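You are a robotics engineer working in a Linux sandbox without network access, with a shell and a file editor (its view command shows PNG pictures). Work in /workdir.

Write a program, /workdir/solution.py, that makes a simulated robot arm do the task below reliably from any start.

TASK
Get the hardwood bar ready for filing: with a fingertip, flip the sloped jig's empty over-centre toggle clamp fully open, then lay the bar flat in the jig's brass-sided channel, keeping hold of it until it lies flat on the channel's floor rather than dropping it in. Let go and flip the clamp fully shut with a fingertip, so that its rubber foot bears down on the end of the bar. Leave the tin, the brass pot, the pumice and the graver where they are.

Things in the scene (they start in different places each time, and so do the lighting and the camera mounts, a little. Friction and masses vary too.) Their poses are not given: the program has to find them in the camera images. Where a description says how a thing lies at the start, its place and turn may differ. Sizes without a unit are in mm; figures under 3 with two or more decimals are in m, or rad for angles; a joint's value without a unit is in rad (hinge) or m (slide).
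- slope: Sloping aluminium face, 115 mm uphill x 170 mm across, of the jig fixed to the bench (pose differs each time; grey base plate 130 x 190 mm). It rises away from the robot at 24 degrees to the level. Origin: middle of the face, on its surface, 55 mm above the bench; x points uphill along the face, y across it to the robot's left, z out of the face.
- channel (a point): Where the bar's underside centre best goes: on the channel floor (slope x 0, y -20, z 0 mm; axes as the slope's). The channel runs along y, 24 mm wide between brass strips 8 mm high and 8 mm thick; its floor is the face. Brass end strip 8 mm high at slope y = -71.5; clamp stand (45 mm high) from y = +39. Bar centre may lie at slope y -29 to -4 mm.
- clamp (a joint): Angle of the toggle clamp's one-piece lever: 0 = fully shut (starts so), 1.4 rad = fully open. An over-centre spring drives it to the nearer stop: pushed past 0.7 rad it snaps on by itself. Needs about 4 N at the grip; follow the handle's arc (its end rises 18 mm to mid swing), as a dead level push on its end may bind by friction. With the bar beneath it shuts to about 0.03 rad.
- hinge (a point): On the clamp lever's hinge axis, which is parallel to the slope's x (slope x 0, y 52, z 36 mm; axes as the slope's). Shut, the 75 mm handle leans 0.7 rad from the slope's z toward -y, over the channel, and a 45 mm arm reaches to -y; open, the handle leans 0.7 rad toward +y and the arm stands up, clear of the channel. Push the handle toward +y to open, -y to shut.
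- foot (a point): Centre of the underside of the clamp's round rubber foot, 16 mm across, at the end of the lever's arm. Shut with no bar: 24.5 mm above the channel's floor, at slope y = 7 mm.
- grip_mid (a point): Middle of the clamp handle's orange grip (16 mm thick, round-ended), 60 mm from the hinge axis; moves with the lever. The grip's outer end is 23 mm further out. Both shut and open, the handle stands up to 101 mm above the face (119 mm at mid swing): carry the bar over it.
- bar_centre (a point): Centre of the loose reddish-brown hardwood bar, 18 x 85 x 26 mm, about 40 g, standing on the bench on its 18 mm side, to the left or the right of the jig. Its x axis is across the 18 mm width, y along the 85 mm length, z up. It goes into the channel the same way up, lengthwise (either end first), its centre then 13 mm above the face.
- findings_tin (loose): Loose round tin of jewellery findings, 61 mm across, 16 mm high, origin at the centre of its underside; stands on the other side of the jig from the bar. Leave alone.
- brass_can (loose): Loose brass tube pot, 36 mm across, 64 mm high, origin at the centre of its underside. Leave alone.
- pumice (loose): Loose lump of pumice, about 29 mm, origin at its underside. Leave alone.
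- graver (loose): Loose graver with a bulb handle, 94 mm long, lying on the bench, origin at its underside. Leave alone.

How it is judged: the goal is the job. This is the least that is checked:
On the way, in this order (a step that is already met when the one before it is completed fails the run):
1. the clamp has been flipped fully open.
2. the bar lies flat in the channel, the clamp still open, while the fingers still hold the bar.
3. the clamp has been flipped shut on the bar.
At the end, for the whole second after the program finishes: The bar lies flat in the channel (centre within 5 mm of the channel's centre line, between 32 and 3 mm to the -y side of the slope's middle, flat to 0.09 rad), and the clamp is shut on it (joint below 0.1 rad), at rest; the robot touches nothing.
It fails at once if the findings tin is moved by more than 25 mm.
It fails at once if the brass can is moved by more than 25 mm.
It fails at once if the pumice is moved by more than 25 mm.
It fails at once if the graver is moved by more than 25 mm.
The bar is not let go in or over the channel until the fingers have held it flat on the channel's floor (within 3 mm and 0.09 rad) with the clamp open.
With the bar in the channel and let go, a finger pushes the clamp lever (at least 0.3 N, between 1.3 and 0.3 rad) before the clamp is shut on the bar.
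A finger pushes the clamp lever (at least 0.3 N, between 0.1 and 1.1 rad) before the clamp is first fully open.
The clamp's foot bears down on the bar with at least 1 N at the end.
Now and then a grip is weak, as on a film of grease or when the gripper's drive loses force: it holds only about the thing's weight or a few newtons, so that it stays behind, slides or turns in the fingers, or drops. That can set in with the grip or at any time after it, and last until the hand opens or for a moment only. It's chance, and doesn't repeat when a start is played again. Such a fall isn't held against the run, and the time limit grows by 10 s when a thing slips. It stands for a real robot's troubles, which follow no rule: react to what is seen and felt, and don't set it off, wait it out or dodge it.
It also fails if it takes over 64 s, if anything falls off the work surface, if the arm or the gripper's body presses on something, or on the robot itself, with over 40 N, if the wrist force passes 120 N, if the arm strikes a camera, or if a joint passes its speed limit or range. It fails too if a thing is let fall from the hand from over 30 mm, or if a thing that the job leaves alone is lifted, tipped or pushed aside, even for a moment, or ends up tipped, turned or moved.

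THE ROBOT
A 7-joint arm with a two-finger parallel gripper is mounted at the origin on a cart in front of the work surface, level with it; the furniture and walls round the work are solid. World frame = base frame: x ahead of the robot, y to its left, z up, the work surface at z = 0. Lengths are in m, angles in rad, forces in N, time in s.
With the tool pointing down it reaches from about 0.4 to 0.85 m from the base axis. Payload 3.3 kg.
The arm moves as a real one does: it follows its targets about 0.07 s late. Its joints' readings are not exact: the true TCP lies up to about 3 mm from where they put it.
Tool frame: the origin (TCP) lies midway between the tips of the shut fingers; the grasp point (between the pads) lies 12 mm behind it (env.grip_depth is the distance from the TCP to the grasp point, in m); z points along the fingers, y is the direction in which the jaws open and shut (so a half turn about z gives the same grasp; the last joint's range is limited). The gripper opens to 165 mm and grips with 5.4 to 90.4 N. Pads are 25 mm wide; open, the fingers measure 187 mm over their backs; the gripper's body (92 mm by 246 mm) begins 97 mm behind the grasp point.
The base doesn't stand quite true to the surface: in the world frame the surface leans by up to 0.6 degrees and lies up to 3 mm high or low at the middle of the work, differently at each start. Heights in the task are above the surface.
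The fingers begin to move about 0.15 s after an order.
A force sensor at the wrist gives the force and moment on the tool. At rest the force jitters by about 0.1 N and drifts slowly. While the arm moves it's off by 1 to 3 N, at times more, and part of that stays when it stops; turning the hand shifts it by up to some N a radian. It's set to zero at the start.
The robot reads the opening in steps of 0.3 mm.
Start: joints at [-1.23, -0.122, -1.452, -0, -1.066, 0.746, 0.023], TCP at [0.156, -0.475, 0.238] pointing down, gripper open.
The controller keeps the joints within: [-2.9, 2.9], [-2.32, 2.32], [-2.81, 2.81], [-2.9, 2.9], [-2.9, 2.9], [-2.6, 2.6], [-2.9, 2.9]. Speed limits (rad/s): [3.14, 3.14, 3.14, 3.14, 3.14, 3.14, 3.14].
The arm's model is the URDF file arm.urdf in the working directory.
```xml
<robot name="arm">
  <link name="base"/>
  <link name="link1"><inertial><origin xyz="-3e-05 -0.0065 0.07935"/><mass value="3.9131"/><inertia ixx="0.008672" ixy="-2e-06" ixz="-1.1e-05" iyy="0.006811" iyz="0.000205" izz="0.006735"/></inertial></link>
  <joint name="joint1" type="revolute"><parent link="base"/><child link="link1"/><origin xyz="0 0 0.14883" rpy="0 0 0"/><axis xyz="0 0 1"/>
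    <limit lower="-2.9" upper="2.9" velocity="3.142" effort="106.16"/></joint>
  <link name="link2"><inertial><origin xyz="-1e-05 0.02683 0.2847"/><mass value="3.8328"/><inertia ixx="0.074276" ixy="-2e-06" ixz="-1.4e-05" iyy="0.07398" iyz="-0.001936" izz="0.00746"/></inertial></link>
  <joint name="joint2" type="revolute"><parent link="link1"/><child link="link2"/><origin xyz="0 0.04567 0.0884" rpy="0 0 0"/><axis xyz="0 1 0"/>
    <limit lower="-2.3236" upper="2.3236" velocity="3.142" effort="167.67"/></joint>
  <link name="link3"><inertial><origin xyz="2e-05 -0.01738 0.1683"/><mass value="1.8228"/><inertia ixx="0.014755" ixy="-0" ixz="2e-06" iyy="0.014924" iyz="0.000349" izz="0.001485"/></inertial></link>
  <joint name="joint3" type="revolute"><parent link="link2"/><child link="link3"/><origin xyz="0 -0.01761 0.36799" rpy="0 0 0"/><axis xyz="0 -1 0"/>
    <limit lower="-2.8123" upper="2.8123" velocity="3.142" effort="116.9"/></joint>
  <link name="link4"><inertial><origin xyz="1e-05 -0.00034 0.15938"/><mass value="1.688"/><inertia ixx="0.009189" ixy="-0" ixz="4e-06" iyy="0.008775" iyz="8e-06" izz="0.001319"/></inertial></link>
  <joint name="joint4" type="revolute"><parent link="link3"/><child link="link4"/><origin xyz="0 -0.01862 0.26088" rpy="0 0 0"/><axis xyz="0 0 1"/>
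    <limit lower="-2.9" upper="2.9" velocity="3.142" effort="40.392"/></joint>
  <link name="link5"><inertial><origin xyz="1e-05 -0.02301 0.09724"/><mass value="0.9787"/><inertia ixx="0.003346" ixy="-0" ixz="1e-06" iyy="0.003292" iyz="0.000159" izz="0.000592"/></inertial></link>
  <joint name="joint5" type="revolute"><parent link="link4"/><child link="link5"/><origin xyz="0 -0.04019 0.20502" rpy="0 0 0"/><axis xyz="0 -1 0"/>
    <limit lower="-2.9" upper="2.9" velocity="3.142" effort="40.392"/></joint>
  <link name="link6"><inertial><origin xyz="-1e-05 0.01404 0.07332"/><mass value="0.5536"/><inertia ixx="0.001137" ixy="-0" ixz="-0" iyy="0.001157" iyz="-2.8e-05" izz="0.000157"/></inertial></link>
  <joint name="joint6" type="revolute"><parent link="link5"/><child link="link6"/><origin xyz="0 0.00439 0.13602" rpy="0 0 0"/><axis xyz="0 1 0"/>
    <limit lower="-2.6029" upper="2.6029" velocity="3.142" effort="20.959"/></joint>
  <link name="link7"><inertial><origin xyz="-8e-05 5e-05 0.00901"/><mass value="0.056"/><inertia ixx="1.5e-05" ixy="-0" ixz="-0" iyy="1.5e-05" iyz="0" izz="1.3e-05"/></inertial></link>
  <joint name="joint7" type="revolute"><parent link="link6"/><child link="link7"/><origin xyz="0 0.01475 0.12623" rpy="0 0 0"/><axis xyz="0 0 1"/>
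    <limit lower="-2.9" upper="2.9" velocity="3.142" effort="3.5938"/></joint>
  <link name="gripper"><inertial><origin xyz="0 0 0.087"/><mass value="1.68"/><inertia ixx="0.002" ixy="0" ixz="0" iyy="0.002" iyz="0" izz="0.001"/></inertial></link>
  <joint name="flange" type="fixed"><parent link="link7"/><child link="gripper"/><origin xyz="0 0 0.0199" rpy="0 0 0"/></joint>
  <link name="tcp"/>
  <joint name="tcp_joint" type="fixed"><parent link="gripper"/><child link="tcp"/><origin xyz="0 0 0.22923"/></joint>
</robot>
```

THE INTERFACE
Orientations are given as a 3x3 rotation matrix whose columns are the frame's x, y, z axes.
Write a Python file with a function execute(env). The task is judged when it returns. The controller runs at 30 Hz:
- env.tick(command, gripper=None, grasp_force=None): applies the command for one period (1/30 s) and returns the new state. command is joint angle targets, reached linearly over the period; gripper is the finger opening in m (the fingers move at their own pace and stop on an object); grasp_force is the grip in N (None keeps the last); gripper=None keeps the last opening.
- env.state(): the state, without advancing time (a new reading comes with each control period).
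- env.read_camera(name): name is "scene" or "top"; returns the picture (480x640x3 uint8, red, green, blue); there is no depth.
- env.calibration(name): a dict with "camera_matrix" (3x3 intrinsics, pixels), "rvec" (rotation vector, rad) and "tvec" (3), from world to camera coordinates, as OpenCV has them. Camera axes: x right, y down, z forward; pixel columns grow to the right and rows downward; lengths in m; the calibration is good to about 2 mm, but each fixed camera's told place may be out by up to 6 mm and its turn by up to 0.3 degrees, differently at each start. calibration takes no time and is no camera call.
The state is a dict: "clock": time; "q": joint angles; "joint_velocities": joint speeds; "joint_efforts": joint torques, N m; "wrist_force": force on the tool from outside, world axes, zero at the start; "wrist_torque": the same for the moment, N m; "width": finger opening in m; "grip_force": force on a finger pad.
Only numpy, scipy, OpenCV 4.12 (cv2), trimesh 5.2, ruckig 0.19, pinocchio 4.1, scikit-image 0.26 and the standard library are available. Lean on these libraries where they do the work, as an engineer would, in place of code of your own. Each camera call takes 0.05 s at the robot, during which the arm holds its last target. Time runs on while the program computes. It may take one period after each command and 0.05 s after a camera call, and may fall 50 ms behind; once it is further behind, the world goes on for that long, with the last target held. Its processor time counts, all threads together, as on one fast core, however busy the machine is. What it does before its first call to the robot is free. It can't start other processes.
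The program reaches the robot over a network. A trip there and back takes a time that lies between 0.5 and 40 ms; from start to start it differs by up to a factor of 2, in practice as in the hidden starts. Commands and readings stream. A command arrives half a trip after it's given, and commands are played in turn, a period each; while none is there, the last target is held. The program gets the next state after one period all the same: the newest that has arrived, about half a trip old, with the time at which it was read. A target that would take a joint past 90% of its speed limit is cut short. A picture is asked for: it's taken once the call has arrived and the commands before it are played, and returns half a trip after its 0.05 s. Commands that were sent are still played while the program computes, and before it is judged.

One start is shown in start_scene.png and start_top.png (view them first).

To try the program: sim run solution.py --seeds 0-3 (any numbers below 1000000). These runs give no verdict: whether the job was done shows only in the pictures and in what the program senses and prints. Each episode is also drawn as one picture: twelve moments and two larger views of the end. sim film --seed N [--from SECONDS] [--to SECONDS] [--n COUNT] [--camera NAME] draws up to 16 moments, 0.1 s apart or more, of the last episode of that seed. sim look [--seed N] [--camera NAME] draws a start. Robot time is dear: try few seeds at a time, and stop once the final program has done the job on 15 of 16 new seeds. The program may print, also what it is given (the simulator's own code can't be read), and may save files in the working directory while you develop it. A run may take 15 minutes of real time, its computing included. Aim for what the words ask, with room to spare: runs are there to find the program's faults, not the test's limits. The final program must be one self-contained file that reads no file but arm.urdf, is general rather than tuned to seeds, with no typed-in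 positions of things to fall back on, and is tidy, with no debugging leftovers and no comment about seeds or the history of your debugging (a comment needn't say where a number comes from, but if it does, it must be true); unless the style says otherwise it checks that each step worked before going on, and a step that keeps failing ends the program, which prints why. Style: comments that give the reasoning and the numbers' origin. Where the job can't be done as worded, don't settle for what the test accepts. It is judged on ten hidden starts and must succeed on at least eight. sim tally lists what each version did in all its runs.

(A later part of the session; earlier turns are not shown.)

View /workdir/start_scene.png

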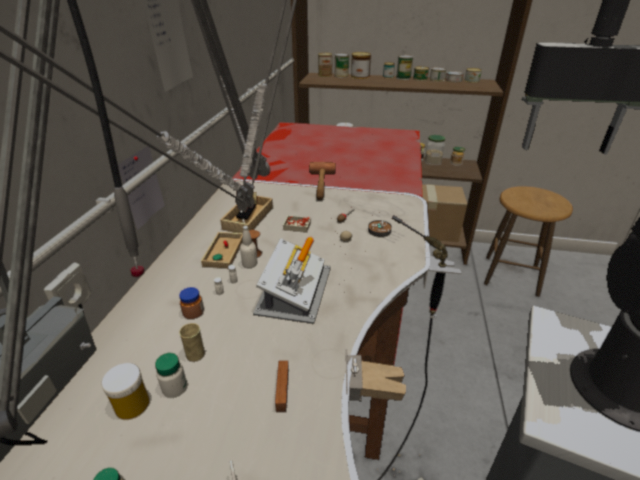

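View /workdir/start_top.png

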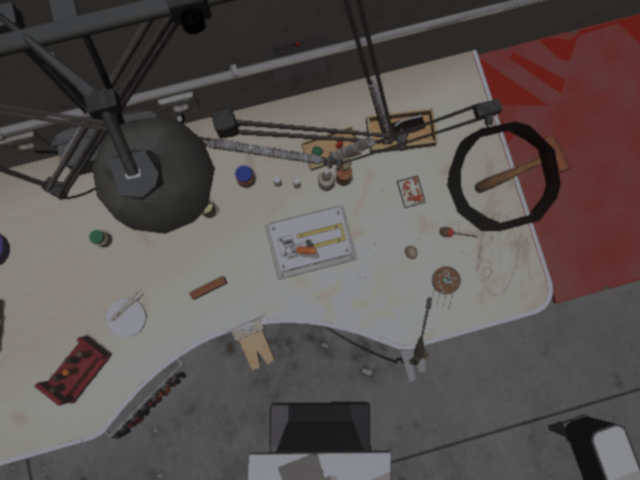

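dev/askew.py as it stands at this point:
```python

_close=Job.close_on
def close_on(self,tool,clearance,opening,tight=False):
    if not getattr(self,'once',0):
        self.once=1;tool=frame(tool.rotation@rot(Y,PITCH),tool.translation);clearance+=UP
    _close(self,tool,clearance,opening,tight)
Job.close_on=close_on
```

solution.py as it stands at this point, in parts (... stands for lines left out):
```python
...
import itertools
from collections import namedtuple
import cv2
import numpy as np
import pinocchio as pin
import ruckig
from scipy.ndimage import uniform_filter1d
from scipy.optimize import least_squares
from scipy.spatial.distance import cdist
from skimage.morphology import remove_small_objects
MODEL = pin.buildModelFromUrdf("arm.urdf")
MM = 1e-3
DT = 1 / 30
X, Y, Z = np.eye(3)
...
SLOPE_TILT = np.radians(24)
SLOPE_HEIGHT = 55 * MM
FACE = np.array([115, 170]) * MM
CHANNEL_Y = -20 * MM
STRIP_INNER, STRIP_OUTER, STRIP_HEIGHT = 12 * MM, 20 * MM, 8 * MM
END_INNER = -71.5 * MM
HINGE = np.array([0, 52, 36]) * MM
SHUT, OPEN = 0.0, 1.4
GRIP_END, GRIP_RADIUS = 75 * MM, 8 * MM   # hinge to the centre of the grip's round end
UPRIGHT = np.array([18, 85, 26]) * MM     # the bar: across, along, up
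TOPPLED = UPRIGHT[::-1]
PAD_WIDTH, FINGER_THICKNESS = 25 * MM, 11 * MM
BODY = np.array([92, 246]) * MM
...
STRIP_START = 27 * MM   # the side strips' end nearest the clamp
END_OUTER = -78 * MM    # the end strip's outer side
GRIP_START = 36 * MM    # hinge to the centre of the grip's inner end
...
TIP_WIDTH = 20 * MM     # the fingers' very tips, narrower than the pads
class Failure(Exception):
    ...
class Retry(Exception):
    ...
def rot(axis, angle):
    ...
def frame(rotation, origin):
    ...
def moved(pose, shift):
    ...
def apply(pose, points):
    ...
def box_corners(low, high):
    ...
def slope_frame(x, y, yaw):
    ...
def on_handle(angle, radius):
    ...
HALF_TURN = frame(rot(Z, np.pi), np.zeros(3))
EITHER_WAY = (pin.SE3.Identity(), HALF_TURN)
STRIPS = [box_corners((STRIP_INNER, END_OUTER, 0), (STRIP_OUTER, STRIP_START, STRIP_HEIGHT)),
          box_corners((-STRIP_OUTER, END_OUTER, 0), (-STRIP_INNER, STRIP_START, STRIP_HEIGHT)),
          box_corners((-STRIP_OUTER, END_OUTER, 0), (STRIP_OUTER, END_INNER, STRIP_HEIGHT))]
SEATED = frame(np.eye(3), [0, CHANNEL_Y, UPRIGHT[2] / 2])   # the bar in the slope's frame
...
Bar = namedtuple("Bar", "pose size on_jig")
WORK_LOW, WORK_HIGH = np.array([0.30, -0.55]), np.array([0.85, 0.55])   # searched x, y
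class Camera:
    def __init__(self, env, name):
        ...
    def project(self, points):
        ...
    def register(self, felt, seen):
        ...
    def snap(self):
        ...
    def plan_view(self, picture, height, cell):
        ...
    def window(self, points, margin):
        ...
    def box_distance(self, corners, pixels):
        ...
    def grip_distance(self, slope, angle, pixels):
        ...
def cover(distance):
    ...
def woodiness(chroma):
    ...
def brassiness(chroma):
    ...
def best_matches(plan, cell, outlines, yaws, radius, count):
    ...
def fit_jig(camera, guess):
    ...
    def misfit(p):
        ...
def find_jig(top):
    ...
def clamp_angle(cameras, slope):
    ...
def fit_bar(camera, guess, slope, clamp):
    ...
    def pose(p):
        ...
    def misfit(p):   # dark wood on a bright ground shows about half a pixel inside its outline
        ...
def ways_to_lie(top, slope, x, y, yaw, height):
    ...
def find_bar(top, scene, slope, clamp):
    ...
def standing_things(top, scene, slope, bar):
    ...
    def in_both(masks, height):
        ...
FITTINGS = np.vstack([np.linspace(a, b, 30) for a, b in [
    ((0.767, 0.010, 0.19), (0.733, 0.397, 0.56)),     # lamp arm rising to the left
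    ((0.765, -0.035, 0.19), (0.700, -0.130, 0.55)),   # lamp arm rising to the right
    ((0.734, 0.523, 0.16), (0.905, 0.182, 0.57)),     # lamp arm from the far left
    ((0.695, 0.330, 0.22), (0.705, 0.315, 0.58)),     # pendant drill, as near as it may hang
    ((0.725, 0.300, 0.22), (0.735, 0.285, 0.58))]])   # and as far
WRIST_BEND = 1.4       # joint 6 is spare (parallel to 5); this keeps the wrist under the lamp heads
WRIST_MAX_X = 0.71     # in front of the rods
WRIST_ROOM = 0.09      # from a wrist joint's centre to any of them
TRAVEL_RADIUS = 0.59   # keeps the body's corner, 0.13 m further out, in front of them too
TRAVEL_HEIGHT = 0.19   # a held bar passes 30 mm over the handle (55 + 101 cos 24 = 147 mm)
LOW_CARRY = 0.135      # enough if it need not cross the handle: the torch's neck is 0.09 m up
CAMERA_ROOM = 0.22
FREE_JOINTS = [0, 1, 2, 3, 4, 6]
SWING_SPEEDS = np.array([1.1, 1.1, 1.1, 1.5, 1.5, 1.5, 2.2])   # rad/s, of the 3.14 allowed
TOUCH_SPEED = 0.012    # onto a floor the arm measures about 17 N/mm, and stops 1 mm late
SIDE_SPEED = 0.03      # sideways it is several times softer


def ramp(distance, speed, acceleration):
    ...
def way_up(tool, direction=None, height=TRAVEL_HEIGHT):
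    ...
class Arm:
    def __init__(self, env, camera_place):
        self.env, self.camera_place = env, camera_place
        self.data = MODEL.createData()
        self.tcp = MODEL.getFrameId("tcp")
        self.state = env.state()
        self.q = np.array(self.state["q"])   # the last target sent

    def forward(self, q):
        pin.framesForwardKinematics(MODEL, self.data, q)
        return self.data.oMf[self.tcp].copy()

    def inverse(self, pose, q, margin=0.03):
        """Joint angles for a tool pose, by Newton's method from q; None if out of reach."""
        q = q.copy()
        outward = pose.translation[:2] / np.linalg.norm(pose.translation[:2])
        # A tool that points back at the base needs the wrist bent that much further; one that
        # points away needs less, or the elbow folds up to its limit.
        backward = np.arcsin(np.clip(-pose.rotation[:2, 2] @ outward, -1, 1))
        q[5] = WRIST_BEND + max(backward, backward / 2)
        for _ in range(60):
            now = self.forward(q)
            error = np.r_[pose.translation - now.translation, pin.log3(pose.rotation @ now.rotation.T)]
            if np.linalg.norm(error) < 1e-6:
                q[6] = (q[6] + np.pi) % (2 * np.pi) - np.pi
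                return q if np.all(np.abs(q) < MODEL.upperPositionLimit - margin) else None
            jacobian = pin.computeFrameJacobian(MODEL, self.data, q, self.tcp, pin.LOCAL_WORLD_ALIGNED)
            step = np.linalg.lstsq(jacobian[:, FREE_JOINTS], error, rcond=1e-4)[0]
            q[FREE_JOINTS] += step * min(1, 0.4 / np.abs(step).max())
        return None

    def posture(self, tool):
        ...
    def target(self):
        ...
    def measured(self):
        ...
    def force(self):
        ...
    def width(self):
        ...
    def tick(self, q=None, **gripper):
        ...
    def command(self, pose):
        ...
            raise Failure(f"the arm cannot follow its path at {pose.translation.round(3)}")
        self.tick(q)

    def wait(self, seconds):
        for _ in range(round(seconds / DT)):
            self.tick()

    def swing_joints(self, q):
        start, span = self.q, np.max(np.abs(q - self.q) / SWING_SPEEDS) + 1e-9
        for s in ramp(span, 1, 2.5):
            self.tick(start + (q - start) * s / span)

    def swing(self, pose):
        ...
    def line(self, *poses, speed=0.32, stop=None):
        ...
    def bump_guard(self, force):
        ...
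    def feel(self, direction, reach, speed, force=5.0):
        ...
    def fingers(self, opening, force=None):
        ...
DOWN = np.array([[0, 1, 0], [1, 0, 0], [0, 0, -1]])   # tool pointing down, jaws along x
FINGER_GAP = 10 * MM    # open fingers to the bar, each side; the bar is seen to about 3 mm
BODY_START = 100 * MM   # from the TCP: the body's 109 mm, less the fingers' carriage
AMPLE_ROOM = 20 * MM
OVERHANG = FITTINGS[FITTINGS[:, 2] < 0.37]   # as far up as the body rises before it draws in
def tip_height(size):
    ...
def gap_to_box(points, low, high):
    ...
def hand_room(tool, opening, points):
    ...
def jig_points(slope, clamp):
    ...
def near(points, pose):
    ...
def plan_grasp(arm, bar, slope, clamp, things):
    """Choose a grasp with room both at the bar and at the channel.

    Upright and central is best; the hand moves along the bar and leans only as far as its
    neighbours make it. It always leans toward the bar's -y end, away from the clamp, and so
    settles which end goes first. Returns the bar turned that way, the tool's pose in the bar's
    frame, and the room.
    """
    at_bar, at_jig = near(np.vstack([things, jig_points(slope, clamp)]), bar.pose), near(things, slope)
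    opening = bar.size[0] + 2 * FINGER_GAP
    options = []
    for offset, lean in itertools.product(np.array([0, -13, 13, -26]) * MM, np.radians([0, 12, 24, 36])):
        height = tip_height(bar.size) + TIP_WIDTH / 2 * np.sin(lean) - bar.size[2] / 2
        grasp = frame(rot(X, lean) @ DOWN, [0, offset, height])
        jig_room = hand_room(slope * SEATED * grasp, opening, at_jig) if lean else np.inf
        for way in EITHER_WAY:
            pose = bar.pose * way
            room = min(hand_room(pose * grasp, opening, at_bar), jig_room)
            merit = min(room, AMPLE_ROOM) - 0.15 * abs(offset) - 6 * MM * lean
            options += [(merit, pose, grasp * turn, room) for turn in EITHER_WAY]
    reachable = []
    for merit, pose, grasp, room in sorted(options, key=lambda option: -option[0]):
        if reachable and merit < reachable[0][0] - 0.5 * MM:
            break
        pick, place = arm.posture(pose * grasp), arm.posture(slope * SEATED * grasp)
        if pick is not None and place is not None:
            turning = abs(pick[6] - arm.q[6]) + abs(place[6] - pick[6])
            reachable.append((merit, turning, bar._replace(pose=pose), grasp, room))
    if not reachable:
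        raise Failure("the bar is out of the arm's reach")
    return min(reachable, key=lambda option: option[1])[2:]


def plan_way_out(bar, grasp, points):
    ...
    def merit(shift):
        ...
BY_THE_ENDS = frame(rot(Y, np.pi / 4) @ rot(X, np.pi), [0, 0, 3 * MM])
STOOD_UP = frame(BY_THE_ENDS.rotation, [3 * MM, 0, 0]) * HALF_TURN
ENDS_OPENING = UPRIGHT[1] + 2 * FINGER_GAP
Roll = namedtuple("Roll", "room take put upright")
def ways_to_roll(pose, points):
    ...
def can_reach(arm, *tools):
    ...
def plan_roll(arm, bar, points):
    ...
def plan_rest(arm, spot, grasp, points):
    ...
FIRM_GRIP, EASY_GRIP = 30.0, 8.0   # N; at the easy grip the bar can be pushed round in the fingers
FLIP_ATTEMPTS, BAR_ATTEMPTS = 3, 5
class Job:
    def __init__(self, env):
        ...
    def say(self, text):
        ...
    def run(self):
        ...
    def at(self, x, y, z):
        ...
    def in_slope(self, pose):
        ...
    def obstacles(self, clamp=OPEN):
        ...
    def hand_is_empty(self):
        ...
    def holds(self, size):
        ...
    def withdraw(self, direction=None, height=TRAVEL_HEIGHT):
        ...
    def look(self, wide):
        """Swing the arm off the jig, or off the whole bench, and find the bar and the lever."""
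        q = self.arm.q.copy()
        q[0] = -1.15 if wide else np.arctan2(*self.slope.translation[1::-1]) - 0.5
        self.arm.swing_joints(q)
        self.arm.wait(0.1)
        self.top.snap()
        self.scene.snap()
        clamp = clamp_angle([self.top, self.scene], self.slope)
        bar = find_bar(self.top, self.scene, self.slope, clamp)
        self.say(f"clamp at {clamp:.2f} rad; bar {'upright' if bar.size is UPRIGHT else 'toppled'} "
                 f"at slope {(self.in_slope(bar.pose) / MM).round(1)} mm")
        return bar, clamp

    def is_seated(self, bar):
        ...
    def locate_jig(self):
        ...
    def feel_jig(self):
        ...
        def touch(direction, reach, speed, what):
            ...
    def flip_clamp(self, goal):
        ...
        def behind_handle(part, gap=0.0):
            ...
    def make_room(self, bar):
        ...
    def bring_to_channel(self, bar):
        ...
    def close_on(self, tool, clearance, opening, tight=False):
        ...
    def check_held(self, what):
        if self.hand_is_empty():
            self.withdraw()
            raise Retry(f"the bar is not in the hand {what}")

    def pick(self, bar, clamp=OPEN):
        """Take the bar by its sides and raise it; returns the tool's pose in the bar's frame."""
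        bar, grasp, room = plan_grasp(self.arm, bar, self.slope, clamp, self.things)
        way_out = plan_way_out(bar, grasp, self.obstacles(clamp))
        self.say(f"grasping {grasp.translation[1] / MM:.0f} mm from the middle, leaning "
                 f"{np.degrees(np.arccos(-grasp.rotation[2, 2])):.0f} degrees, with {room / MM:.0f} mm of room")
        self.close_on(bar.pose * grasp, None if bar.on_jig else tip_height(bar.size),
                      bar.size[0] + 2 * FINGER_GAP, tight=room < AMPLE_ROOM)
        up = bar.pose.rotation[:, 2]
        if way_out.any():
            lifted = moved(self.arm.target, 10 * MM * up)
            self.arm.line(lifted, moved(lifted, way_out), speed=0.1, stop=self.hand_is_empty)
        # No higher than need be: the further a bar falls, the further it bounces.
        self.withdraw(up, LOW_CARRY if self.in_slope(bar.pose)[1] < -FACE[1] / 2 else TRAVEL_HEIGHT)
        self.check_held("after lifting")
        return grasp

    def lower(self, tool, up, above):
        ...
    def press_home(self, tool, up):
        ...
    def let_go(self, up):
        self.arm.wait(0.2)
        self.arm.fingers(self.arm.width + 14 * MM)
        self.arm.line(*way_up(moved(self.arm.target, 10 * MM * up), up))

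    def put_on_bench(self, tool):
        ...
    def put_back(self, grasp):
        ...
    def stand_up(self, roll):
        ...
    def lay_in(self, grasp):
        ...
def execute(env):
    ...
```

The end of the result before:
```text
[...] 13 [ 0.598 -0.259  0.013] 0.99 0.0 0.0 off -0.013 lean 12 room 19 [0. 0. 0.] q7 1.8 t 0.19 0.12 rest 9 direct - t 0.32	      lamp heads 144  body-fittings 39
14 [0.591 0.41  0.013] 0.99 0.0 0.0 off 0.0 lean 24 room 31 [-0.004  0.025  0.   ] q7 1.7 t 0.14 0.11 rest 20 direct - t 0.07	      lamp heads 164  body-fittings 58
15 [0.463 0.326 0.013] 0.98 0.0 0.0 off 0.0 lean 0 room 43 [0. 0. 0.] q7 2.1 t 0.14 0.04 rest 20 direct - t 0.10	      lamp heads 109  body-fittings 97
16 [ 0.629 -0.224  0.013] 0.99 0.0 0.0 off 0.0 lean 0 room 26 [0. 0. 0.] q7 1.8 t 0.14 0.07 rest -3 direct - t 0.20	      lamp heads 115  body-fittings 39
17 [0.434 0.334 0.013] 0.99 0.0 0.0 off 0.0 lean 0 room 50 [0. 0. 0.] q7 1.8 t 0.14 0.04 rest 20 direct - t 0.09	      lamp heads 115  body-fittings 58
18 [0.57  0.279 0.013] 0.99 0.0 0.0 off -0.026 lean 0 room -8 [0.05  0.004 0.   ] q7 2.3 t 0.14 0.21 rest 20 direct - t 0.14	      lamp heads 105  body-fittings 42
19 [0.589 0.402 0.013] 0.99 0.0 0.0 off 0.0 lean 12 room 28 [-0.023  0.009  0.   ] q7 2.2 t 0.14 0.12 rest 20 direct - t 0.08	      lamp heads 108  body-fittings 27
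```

```bash
cd /workdir; sed -i 's/tool=frame(tool.rotation@rot(Y,PITCH),tool.translation);/tool=frame(tool.rotation@rot(Y,PITCH),tool.translation+UP*Z);/' dev/askew.py
(cat solution.py dev/askew.py; echo "PITCH=0.0;UP=0.007") > dev/a2.py; sim run dev/a2.py --seeds 19;  sim run solution.py --seeds 9,14
```

```bash
cd /workdir; sim run solution.py --seeds 100-107 | grep -v drawn
```

```text
seed 19: ran (57.63 s, 0.35 s of it while the program computed)
  peaks (forces smoothed over 0.04 s; joint_speed as a share of its limit): {'wrist_N': 19.11, 'joint_speed': 0.73}
  printed:
      9.9 s  jig felt [ 2.4 -6.7  1.6] mm from where it was seen
     13.4 s  clamp pushed, now at 1.40 rad
     13.4 s  grasping 0 mm from the middle, leaning 12 degrees, with 20 mm of room
     25.0 s  the bar touched down 5.9 mm early
     33.5 s  the bar would not go flat in the channel
     35.9 s  clamp at 1.40 rad; bar upright at slope [-109.1  327.4    2.6] mm
     35.9 s  grasping 0 mm from the middle, leaning 0 degrees, with 48 mm of room
     47.1 s  the bar touched down -1.2 mm early
     50.0 s  clamp at 1.40 rad; bar upright at slope [ -3.9 -25.2  13. ] mm
     54.8 s  clamp pushed, now at 0.04 rad
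     56.1 s  clamp at 0.04 rad; bar upright at slope [ -4.1 -22.8  13. ] mm
     56.1 s  done: the bar lies in the channel and the clamp is shut on it
seed 19 drawn, picture: /workdir/pics/film_38_19.png
1 run
seed 9: ran (59.51 s, 0.55 s of it while the program computed)
  peaks (forces smoothed over 0.04 s; joint_speed as a share of its limit): {'wrist_N': 54.8, 'joint_speed': 0.9}
  printed:
      9.8 s  jig felt [-0.3 -5.7  1. ] mm from where it was seen
     13.2 s  clamp pushed, now at 1.40 rad
     13.2 s  grasping -13 mm from the middle, leaning 36 degrees, with 11 mm of room
     25.4 s  the bar touched down 26.0 mm early
     36.4 s  the bar would not go flat in the channel
     38.8 s  clamp at 0.00 rad; bar upright at slope [ 58.9 166.6 -72.2] mm
     44.0 s  clamp pushed, now at 1.40 rad
     44.0 s  grasping -13 mm from the middle, leaning 24 degrees, with 27 mm of room
     56.1 s  the bar touched down -1.3 mm early
     58.1 s  giving up: the bar is not to be seen
seed 14: ran (27.57 s, 0.29 s of it while the program computed)
  peaks (forces smoothed over 0.04 s; joint_speed as a share of its limit): {'wrist_N': 21.02, 'joint_speed': 0.71}
  printed:
      9.6 s  jig felt [ 1.5 -8.7  0.8] mm from where it was seen
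     13.1 s  clamp pushed, now at 1.40 rad
     13.1 s  grasping 0 mm from the middle, leaning 24 degrees, with 33 mm of room
     24.0 s  the bar touched down -1.5 mm early
     26.1 s  giving up: the bar is not to be seen
seed 9 drawn, picture: /workdir/pics/film_40_9.png
seed 14 drawn, picture: /workdir/pics/film_40_14.png
2 run
```

```text
seed 100: ran (34.14 s, 0.35 s of it while the program computed)
  peaks (forces smoothed over 0.04 s; joint_speed as a share of its limit): {'wrist_N': 20.31, 'joint_speed': 0.72}
  printed:
     10.1 s  jig felt [0.3 5.8 1.2] mm from where it was seen
     13.6 s  clamp pushed, now at 1.40 rad
     13.6 s  grasping 0 mm from the middle, leaning 0 degrees, with 49 mm of room
     23.6 s  the bar touched down -0.9 mm early
     26.4 s  clamp at 1.40 rad; bar upright at slope [ -5.  -20.2  13. ] mm
     31.2 s  clamp pushed, now at 0.00 rad
     32.6 s  clamp at 0.04 rad; bar upright at slope [ -5.2 -20.6  13. ] mm
     32.6 s  done: the bar lies in the channel and the clamp is shut on it
seed 101: ran (33.27 s, 0.31 s of it while the program computed)
  peaks (forces smoothed over 0.04 s; joint_speed as a share of its limit): {'wrist_N': 15.6, 'joint_speed': 0.44}
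  printed:
      9.8 s  jig felt [-0.4 -6.   1. ] mm from where it was seen
     13.3 s  clamp pushed, now at 1.40 rad
     13.3 s  grasping 0 mm from the middle, leaning 0 degrees, with 21 mm of room
     23.0 s  the bar touched down -1.3 mm early
     25.7 s  clamp at 1.40 rad; bar upright at slope [ -4.3 -22.1  13. ] mm
     30.4 s  clamp pushed, now at 0.00 rad
     31.8 s  clamp at 0.04 rad; bar upright at slope [ -4.5 -21.5  13. ] mm
     31.8 s  done: the bar lies in the channel and the clamp is shut on it
seed 102: ran (34.9 s, 0.34 s of it while the program computed)
  peaks (forces smoothed over 0.04 s; joint_speed as a share of its limit): {'wrist_N': 20.06, 'joint_speed': 0.5}
  printed:
     10.1 s  jig felt [ 0.1 -5.9  0.4] mm from where it was seen
     13.5 s  clamp pushed, now at 1.40 rad
     13.5 s  grasping 0 mm from the middle, leaning 0 degrees, with 19 mm of room
     24.4 s  the bar touched down -1.2 mm early
     27.2 s  clamp at 1.40 rad; bar upright at slope [ -3.8 -19.6  13. ] mm
     32.0 s  clamp pushed, now at 0.00 rad
     33.4 s  clamp at 0.04 rad; bar upright at slope [ -3.8 -20.2  13. ] mm
     33.4 s  done: the bar lies in the channel and the clamp is shut on it
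seed 103: ran (33.74 s, 0.28 s of it while the program computed)
  peaks (forces smoothed over 0.04 s; joint_speed as a share of its limit): {'wrist_N': 18.44, 'joint_speed': 0.72}
  printed:
      9.8 s  jig felt [ 1.2 -8.  -1.4] mm from where it was seen
     13.3 s  clamp pushed, now at 1.40 rad
     13.3 s  grasping 0 mm from the middle, leaning 12 degrees, with 26 mm of room
     23.8 s  the bar touched down -1.4 mm early
     26.2 s  clamp at 1.40 rad; bar upright at slope [ -3.6 -26.   13. ] mm
     31.0 s  clamp pushed, now at 0.00 rad
     32.3 s  clamp at 0.04 rad; bar upright at slope [ -3.8 -25.1  13. ] mm
     32.3 s  done: the bar lies in the channel and the clamp is shut on it
seed 104: ran (34.79 s, 0.46 s of it while the program computed)
  peaks (forces smoothed over 0.04 s; joint_speed as a share of its limit): {'wrist_N': 16.9, 'joint_speed': 0.71}
  printed:
     10.4 s  jig felt [ 5.  -2.1 -0.7] mm from where it was seen
     13.9 s  clamp pushed, now at 1.40 rad
     13.9 s  grasping 0 mm from the middle, leaning 12 degrees, with 38 mm of room
     24.3 s  the bar touched down -1.2 mm early
     26.9 s  clamp at 1.40 rad; bar upright at slope [ -4.6 -19.6  13. ] mm
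     31.9 s  clamp pushed, now at 0.00 rad
     33.3 s  clamp at 0.04 rad; bar upright at slope [ -4.8 -17.2  13. ] mm
     33.3 s  done: the bar lies in the channel and the clamp is shut on it
seed 105: ran (33.39 s, 0.49 s of it while the program computed)
  peaks (forces smoothed over 0.04 s; joint_speed as a share of its limit): {'wrist_N': 16.12, 'joint_speed': 0.47}
  printed:
      9.5 s  jig felt [-2.5 -1.1  6.1] mm from where it was seen
     13.1 s  clamp pushed, now at 1.40 rad
     13.1 s  grasping 0 mm from the middle, leaning 0 degrees, with 21 mm of room
     23.0 s  the bar touched down -1.2 mm early
     25.8 s  clamp at 1.40 rad; bar upright at slope [ -4.  -22.2  13. ] mm
     30.6 s  clamp pushed, now at 0.00 rad
     31.9 s  clamp at 0.04 rad; bar upright at slope [ -4.2 -20.7  13. ] mm
     31.9 s  done: the bar lies in the channel and the clamp is shut on it
seed 106: ran (33.66 s, 0.26 s of it while the program computed)
  peaks (forces smoothed over 0.04 s; joint_speed as a share of its limit): {'wrist_N': 18.96, 'joint_speed': 0.72}
  printed:
     10.0 s  jig felt [0.7 1.4 1.1] mm from where it was seen
     13.5 s  clamp pushed, now at 1.40 rad
     13.5 s  grasping 0 mm from the middle, leaning 12 degrees, with 26 mm of room
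     23.7 s  the bar touched down -1.5 mm early
     26.2 s  clamp at 1.40 rad; bar upright at slope [ -3.1 -19.2  13. ] mm
     30.9 s  clamp pushed, now at 0.00 rad
     32.2 s  clamp at 0.04 rad; bar upright at slope [ -3.5 -19.2  13. ] mm
     32.2 s  done: the bar lies in the channel and the clamp is shut on it
seed 107: ran (34.03 s, 0.22 s of it while the program computed)
  peaks (forces smoothed over 0.04 s; joint_speed as a share of its limit): {'wrist_N': 15.31, 'joint_speed': 0.42}
  printed:
     10.0 s  jig felt [ 0.3 -0.2  1.3] mm from where it was seen
     13.6 s  clamp pushed, now at 1.40 rad
     13.6 s  grasping 0 mm from the middle, leaning 0 degrees, with 51 mm of room
     23.8 s  the bar touched down -1.3 mm early
     26.5 s  clamp at 1.40 rad; bar upright at slope [ -3.7 -18.   13. ] mm
     31.3 s  clamp pushed, now at 0.00 rad
     32.6 s  clamp at 0.04 rad; bar upright at slope [ -3.9 -19.4  13. ] mm
     32.6 s  done: the bar lies in the channel and the clamp is shut on it
8 run
```

```bash
cd /workdir; sim film --seed 9 --from 19 --to 30 --n 16
```

View /workdir/pics/film_40_14.png

View /workdir/pics/part_3_9.png

```text
picture: /workdir/pics/part_3_9.png
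```

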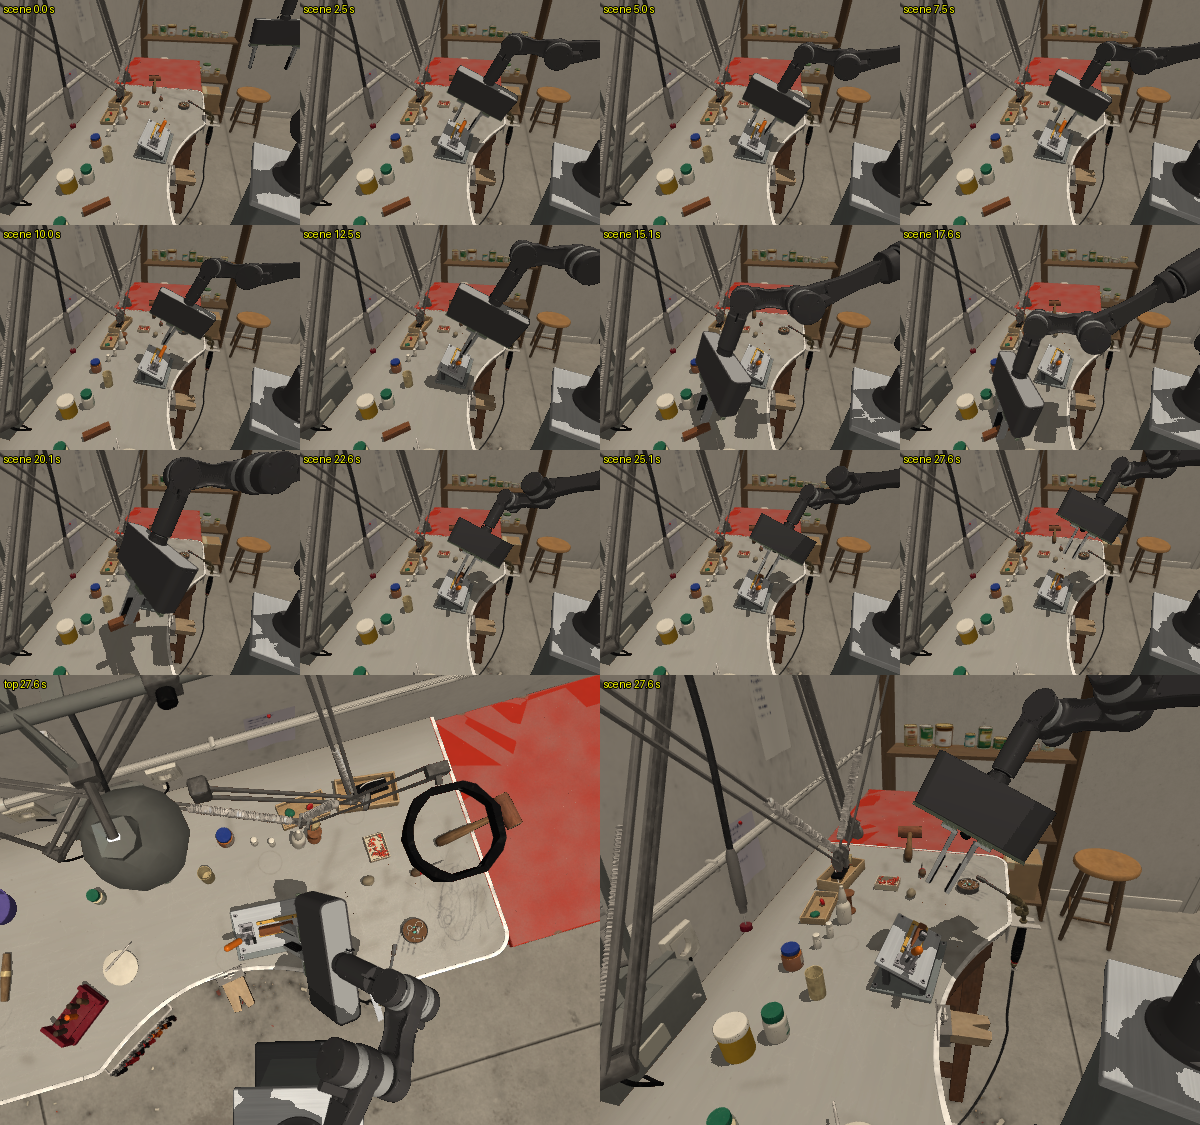

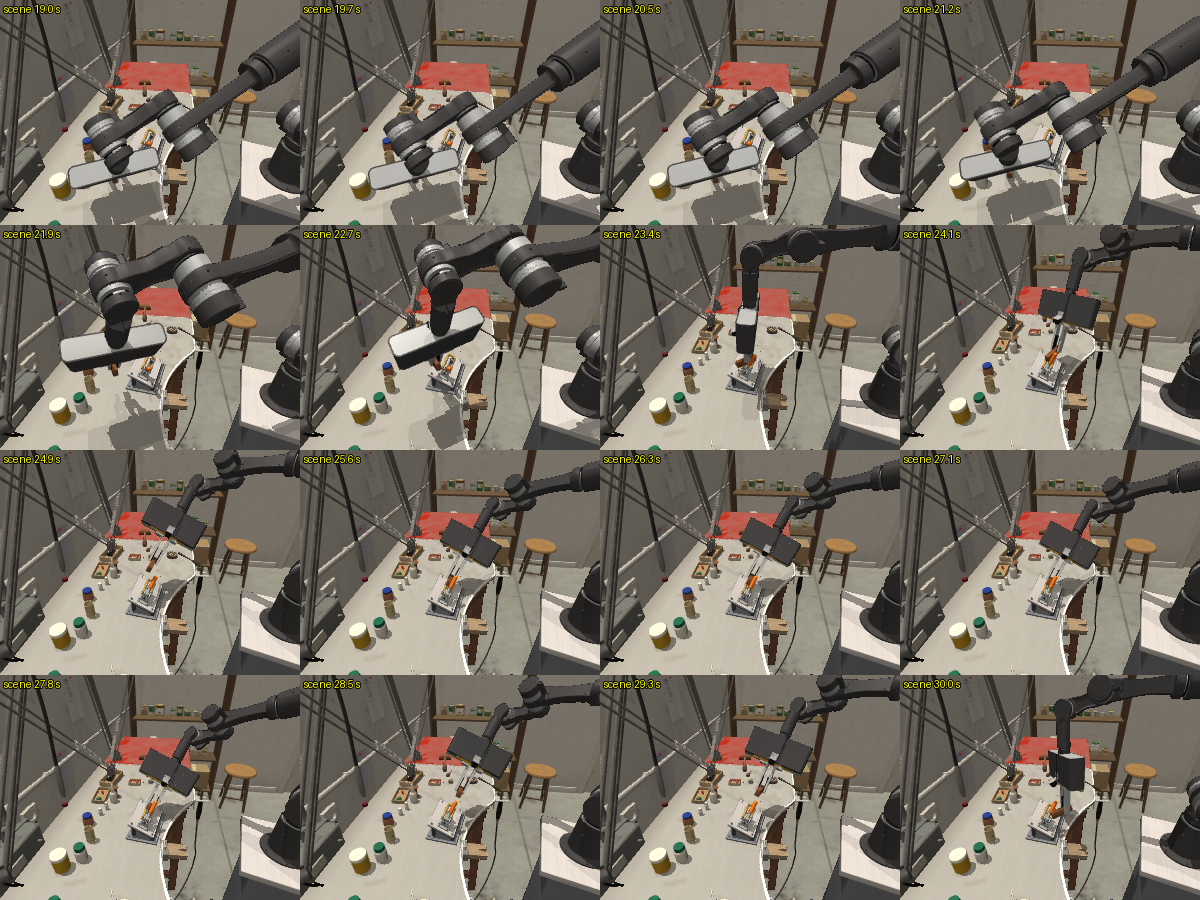

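```bash
cd /workdir; python - <<'E'
s=open('solution.py').read()
def R(a,b):
    global s
    assert s.count(a)==1,a
    s=s.replace(a,b)
a=s.index("    def inverse(self");b=s.index("        for _ in range(60):")
s=s[:a]+'''    def inverse(self, pose, q, margin=0.03):
        """Joint angles for a tool pose, starting from q; None if out of reach."""
        q = q.copy()
        outward = pose.translation[:2] / np.linalg.norm(pose.translation[:2])
        # A tool that points back at the base needs the wrist bent that much further; one that
        # points away needs less, or the elbow folds up to its limit.
        backward = np.arcsin(np.clip(-pose.rotation[:2, 2] @ outward, -1, 1))
        q[5] = WRIST_BEND + max(backward, backward / 2)
        return self.solve(pose, q, margin)

    def solve(self, pose, q, margin):
        """Newton's method on all joints but the sixth."""
        q = q.copy()
'''+s[b:]
a=s.index("    def swing_joints");b=s.index("    def line(")
s=s[:a]+'''    def swing_joints(self, goal):
        """Move in joint space, for the long ways at travel height. A hand that changes its lean
        would dip on the way, by up to 0.1 m, so it is lifted to keep its load's lowest point up."""
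        def lowest(q):
            return apply(self.forward(q), self.load)[:, 2].min()

        start, span = self.q, np.max(np.abs(goal - self.q) / SWING_SPEEDS) + 1e-9
        path = []
        for part in ramp(span, 1, 2.5) / span:
            q = start + (goal - start) * part
            dip = (1 - part) * lowest(start) + part * lowest(goal) - lowest(q)
            path.append(self.solve(moved(self.forward(q), max(dip, 0) * Z), q, 0.03))
        if any(q is None for q in path):
            raise Failure("the arm cannot swing across at travel height")
        for q in path:
            self.tick(q)

    def swing(self, pose):
        q = self.inverse(pose, self.q)
        if q is None:
            raise Failure(f"{pose.translation.round(3)} is out of the arm's reach")
        self.swing_joints(q)

'''+s[b:]
R("""   # the last target sent
""","""   # the last target sent
        self.load = NO_LOAD                  # corners of what is carried, in the tool's frame
""")
R("FREE_JOINTS = [","NO_LOAD = np.zeros((1, 3))\nFREE_JOINTS = [")
R("""        up = bar.pose.rotation[:, 2]
        if way_out""","""        self.arm.load = apply(grasp.inverse(), box_corners(-bar.size / 2, bar.size / 2))
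        up = bar.pose.rotation[:, 2]
        if way_out""")
R("""        if self.hand_is_empty():
            self.withdraw()
""","""        if self.hand_is_empty():
            self.arm.load = NO_LOAD
            self.withdraw()
""")
R("""        self.arm.fingers(self.arm.width + 14 * MM)
""","""        self.arm.fingers(self.arm.width + 14 * MM)
        self.arm.load = NO_LOAD
""")
R("""        q[0] = -1.15 if wide else np.arctan2(*self.slope.translation[1::-1]) - 0.5
""","""        bearing = -1.15 if wide else np.arctan2(*self.slope.translation[1::-1]) - 0.5
        # A leaning hand's bearing is not the arm's: both must get past.
        q[0] += bearing - max(q[0], np.arctan2(*self.arm.target.translation[1::-1]))
""")
R("0.15 * abs(offset) - 6 * MM * lean","0.15 * abs(offset) - 20 * MM * lean ** 2")
open('solution.py','w').write(s)
E
cat >> dev/t_off.py <<'E'
    arm.q=qs[1];arm.load=apply(g.inverse(),box_corners(-UPRIGHT/2,UPRIGHT/2));path=[];arm.tick=path.append;arm.swing_joints(qs[2]);del arm.tick;m=[];mf=[]
    for q in path:
        T=arm.forward(q);w=np.array([arm.data.oMi[j].translation for j in(4,5,6)]);m.append(min(disc([.575,.19],.075,.67),disc([.615,-.235],.07,.68)));mf.append(gap_to_box(apply(T.inverse(),FITTINGS),(-.046,-.123,-.21),(.046,.123,-.109)))
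    print('  swing: heads %.0f fit %.0f low %.0f vmax %.2f'%(min(m)*1e3,min(mf)*1e3,1e3*min(apply(arm.forward(q),arm.load)[:,2].min() for q in path),np.abs(np.diff(path,axis=0)).max()*30))
E
OMP_NUM_THREADS=1 python dev/t_off.py | paste - - - | sed 's/q7.*direct//; s/lamp heads.*swing/swing/'
cat > dev/logp.py <<'E'

_ph=Job.press_home
def ph(self,tool,up):
    a=self.arm;t=a.tick
    def tick(*x,**k):
        t(*x,**k);print('   %.1f %.1f F %.1f grip %.1f w %.1f'%((a.target.translation-tool.translation)@up*1e3,(a.measured.translation-tool.translation)@up*1e3,a.force@up,a.state['grip_force'],a.width*1e3))
    a.tick=tick;r=_ph(self,tool,up);del a.tick;print(r);raise Failure('test over')
Job.press_home=ph
E
(cat solution.py dev/askew.py dev/logp.py; echo "PITCH=0.0;UP=0.007") > dev/a2.py; sim run dev/a2.py --seeds 19
```

```text
0 [ 0.539 -0.403  0.013] 0.98 0.0 0.0 off 0.0 lean 0 room 41 [0. 0. 0.]  6 t 0.39	      swing: heads 131 fit 50 low 175 vmax 1.61
1 [ 0.595 -0.284  0.013] 0.99 0.0 0.0 off 0.0 lean 0 room 35 [0. 0. 0.]  6 t 0.44	      swing: heads 117 fit 68 low 175 vmax 1.49
2 [ 0.481 -0.228  0.013] 0.99 0.0 0.0 off -0.026 lean 24 room 22 [0.02  0.016 0.   ]  - t 0.07	      swing: heads 131 fit 82 low 174 vmax 1.13
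3 [ 0.615 -0.253  0.013] 0.99 0.0 0.0 off 0.0 lean 0 room 34 [0. 0. 0.]  7 t 0.32	      swing: heads 114 fit 63 low 175 vmax 2.19
4 [ 0.515 -0.331  0.013] 0.98 0.04 0.0 off 0.0 lean 0 room 47 [0. 0. 0.]  20 t 0.27	      swing: heads 124 fit 47 low 175 vmax 2.18
5 [0.537 0.172 0.013] 0.99 0.0 0.0 off -0.013 lean 12 room 29 [0. 0. 0.]  - t 0.13	      swing: heads 85 fit 50 low 175 vmax 2.22
6 [0.52  0.286 0.013] 0.98 0.0 0.0 off 0.0 lean 0 room 57 [0. 0. 0.]  - t 0.13	      swing: heads 103 fit 77 low 175 vmax 2.20
7 [ 0.579 -0.395  0.013] 0.99 0.0 0.0 off 0.0 lean 0 room 37 [0. 0. 0.]  - t 0.43	      swing: heads 123 fit 92 low 175 vmax 1.83
8 [0.486 0.203 0.013] 0.99 0.0 0.0 off 0.0 lean 0 room 39 [0. 0. 0.]  - t 0.13	      swing: heads 104 fit 29 low 175 vmax 2.20
9 [0.609 0.255 0.013] 0.99 0.0 0.0 off -0.013 lean 12 room 7 [0.001 0.025 0.   ]  - t 0.17	      swing: heads 103 fit 62 low 175 vmax 2.20
10 [ 0.502 -0.222  0.013] 0.99 0.0 0.0 off -0.026 lean 12 room 26 [0.011 0.023 0.   ]  - t 0.06	      swing: heads 108 fit 86 low 175 vmax 1.99
11 [0.477 0.273 0.013] 0.99 0.0 0.0 off 0.0 lean 12 room 21 [0. 0. 0.]  - t 0.14	      swing: heads 98 fit 49 low 175 vmax 2.20
12 [ 0.623 -0.249  0.013] 0.99 0.0 0.0 off 0.0 lean 0 room 37 [0. 0. 0.]  - t 0.37	      swing: heads 114 fit 62 low 175 vmax 2.20
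13 [ 0.598 -0.259  0.013] 0.99 0.0 0.0 off -0.013 lean 12 room 19 [0. 0. 0.]  - t 0.35	      swing: heads 139 fit 39 low 175 vmax 0.90
14 [0.591 0.41  0.013] 0.99 0.0 0.0 off 0.0 lean 24 room 31 [-0.004  0.025  0.   ]  - t 0.09	      swing: heads 161 fit 116 low 174 vmax 2.20
15 [0.463 0.326 0.013] 0.98 0.0 0.0 off 0.0 lean 0 room 43 [0. 0. 0.]  - t 0.09	      swing: heads 109 fit 97 low 175 vmax 1.06
16 [ 0.629 -0.224  0.013] 0.99 0.0 0.0 off 0.0 lean 0 room 26 [0. 0. 0.]  - t 0.19	      swing: heads 114 fit 38 low 175 vmax 1.61
17 [0.434 0.334 0.013] 0.99 0.0 0.0 off 0.0 lean 0 room 50 [0. 0. 0.]  - t 0.09	      swing: heads 108 fit 58 low 175 vmax 1.10
18 [0.57  0.279 0.013] 0.99 0.0 0.0 off -0.026 lean 0 room -8 [0.05  0.004 0.   ]  - t 0.13	      swing: heads 98 fit 65 low 175 vmax 2.20
19 [0.589 0.402 0.013] 0.99 0.0 0.0 off 0.0 lean 12 room 28 [-0.023  0.009  0.   ]  - t 0.08	      swing: heads 97 fit 47 low 175 vmax 2.20
seed 19: ran (27.37 s, 0.21 s of it while the program computed)
  peaks (forces smoothed over 0.04 s; joint_speed as a share of its limit): {'wrist_N': 19.12, 'joint_speed': 0.71}
  printed:
      9.8 s  jig felt [ 2.4 -6.7  1.6] mm from where it was seen
     13.3 s  clamp pushed, now at 1.40 rad
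     13.3 s  grasping 0 mm from the middle, leaning 12 degrees, with 20 mm of room
     24.9 s  the bar touched down 5.9 mm early
       4.0 5.9 F 13.1 grip 30.0 w 17.6
       4.4 5.9 F 13.1 grip 30.0 w 17.6
       5.1 5.9 F 13.2 grip 30.0 w 17.6
       5.9 5.9 F 13.1 grip 30.0 w 17.6
       6.5 5.9 F 10.5 grip 30.0 w 17.6
       6.8 6.0 F 4.5 grip 30.0 w 17.6
       6.9 6.1 F 2.6 grip 30.0 w 17.6
       6.9 6.1 F 0.8 grip 8.0 w 17.9
       6.9 6.0 F 1.4 grip 8.0 w 17.9
       6.9 6.0 F 1.4 grip 8.0 w 17.9
       6.9 6.0 F 1.1 grip 8.0 w 17.9
       6.9 6.1 F 1.0 grip 8.0 w 17.9
       6.9 6.1 F 0.8 grip 8.0 w 17.9
       6.9 6.1 F 0.6 grip 8.0 w 17.9
       6.8 6.1 F 0.6 grip 8.0 w 17.9
       6.4 6.2 F 0.4 grip 8.0 w 17.9
       5.8 6.1 F 1.0 grip 8.0 w 17.9
       5.2 6.0 F 4.0 grip 8.0 w 17.9
       4.5 5.9 F 9.6 grip 8.0 w 17.9
       3.9 5.7 F 12.7 grip 8.0 w 17.9
       3.2 5.6 F 15.2 grip 8.0 w 17.9
       2.6 5.4 F 15.4 grip 8.0 w 17.9
       2.0 5.2 F 15.0 grip 8.0 w 17.9
       1.3 4.9 F 14.8 grip 8.0 w 17.9
       0.7 4.5 F 14.8 grip 8.0 w 17.9
       0.0 4.1 F 14.4 grip 8.0 w 17.9
       -0.6 3.7 F 14.6 grip 8.0 w 17.9
       -0.9 3.3 F 14.9 grip 8.0 w 17.9
       -1.0 2.8 F 14.5 grip 8.0 w 17.9
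       -1.0 2.5 F 14.5 grip 8.0 w 17.9
       -1.0 2.3 F 14.4 grip 8.0 w 17.9
       -1.0 2.2 F 14.5 grip 8.0 w 17.9
       -1.0 2.2 F 15.0 grip 8.0 w 17.9
       -1.0 2.2 F 15.0 grip 8.0 w 17.9
       -1.0 2.2 F 14.8 grip 8.0 w 17.9
       -1.0 2.2 F 14.8 grip 8.0 w 17.9
    0.0021616579474748915
     26.1 s  giving up: test over
seed 19 drawn, picture: /workdir/pics/film_49_19.png
1 run
```

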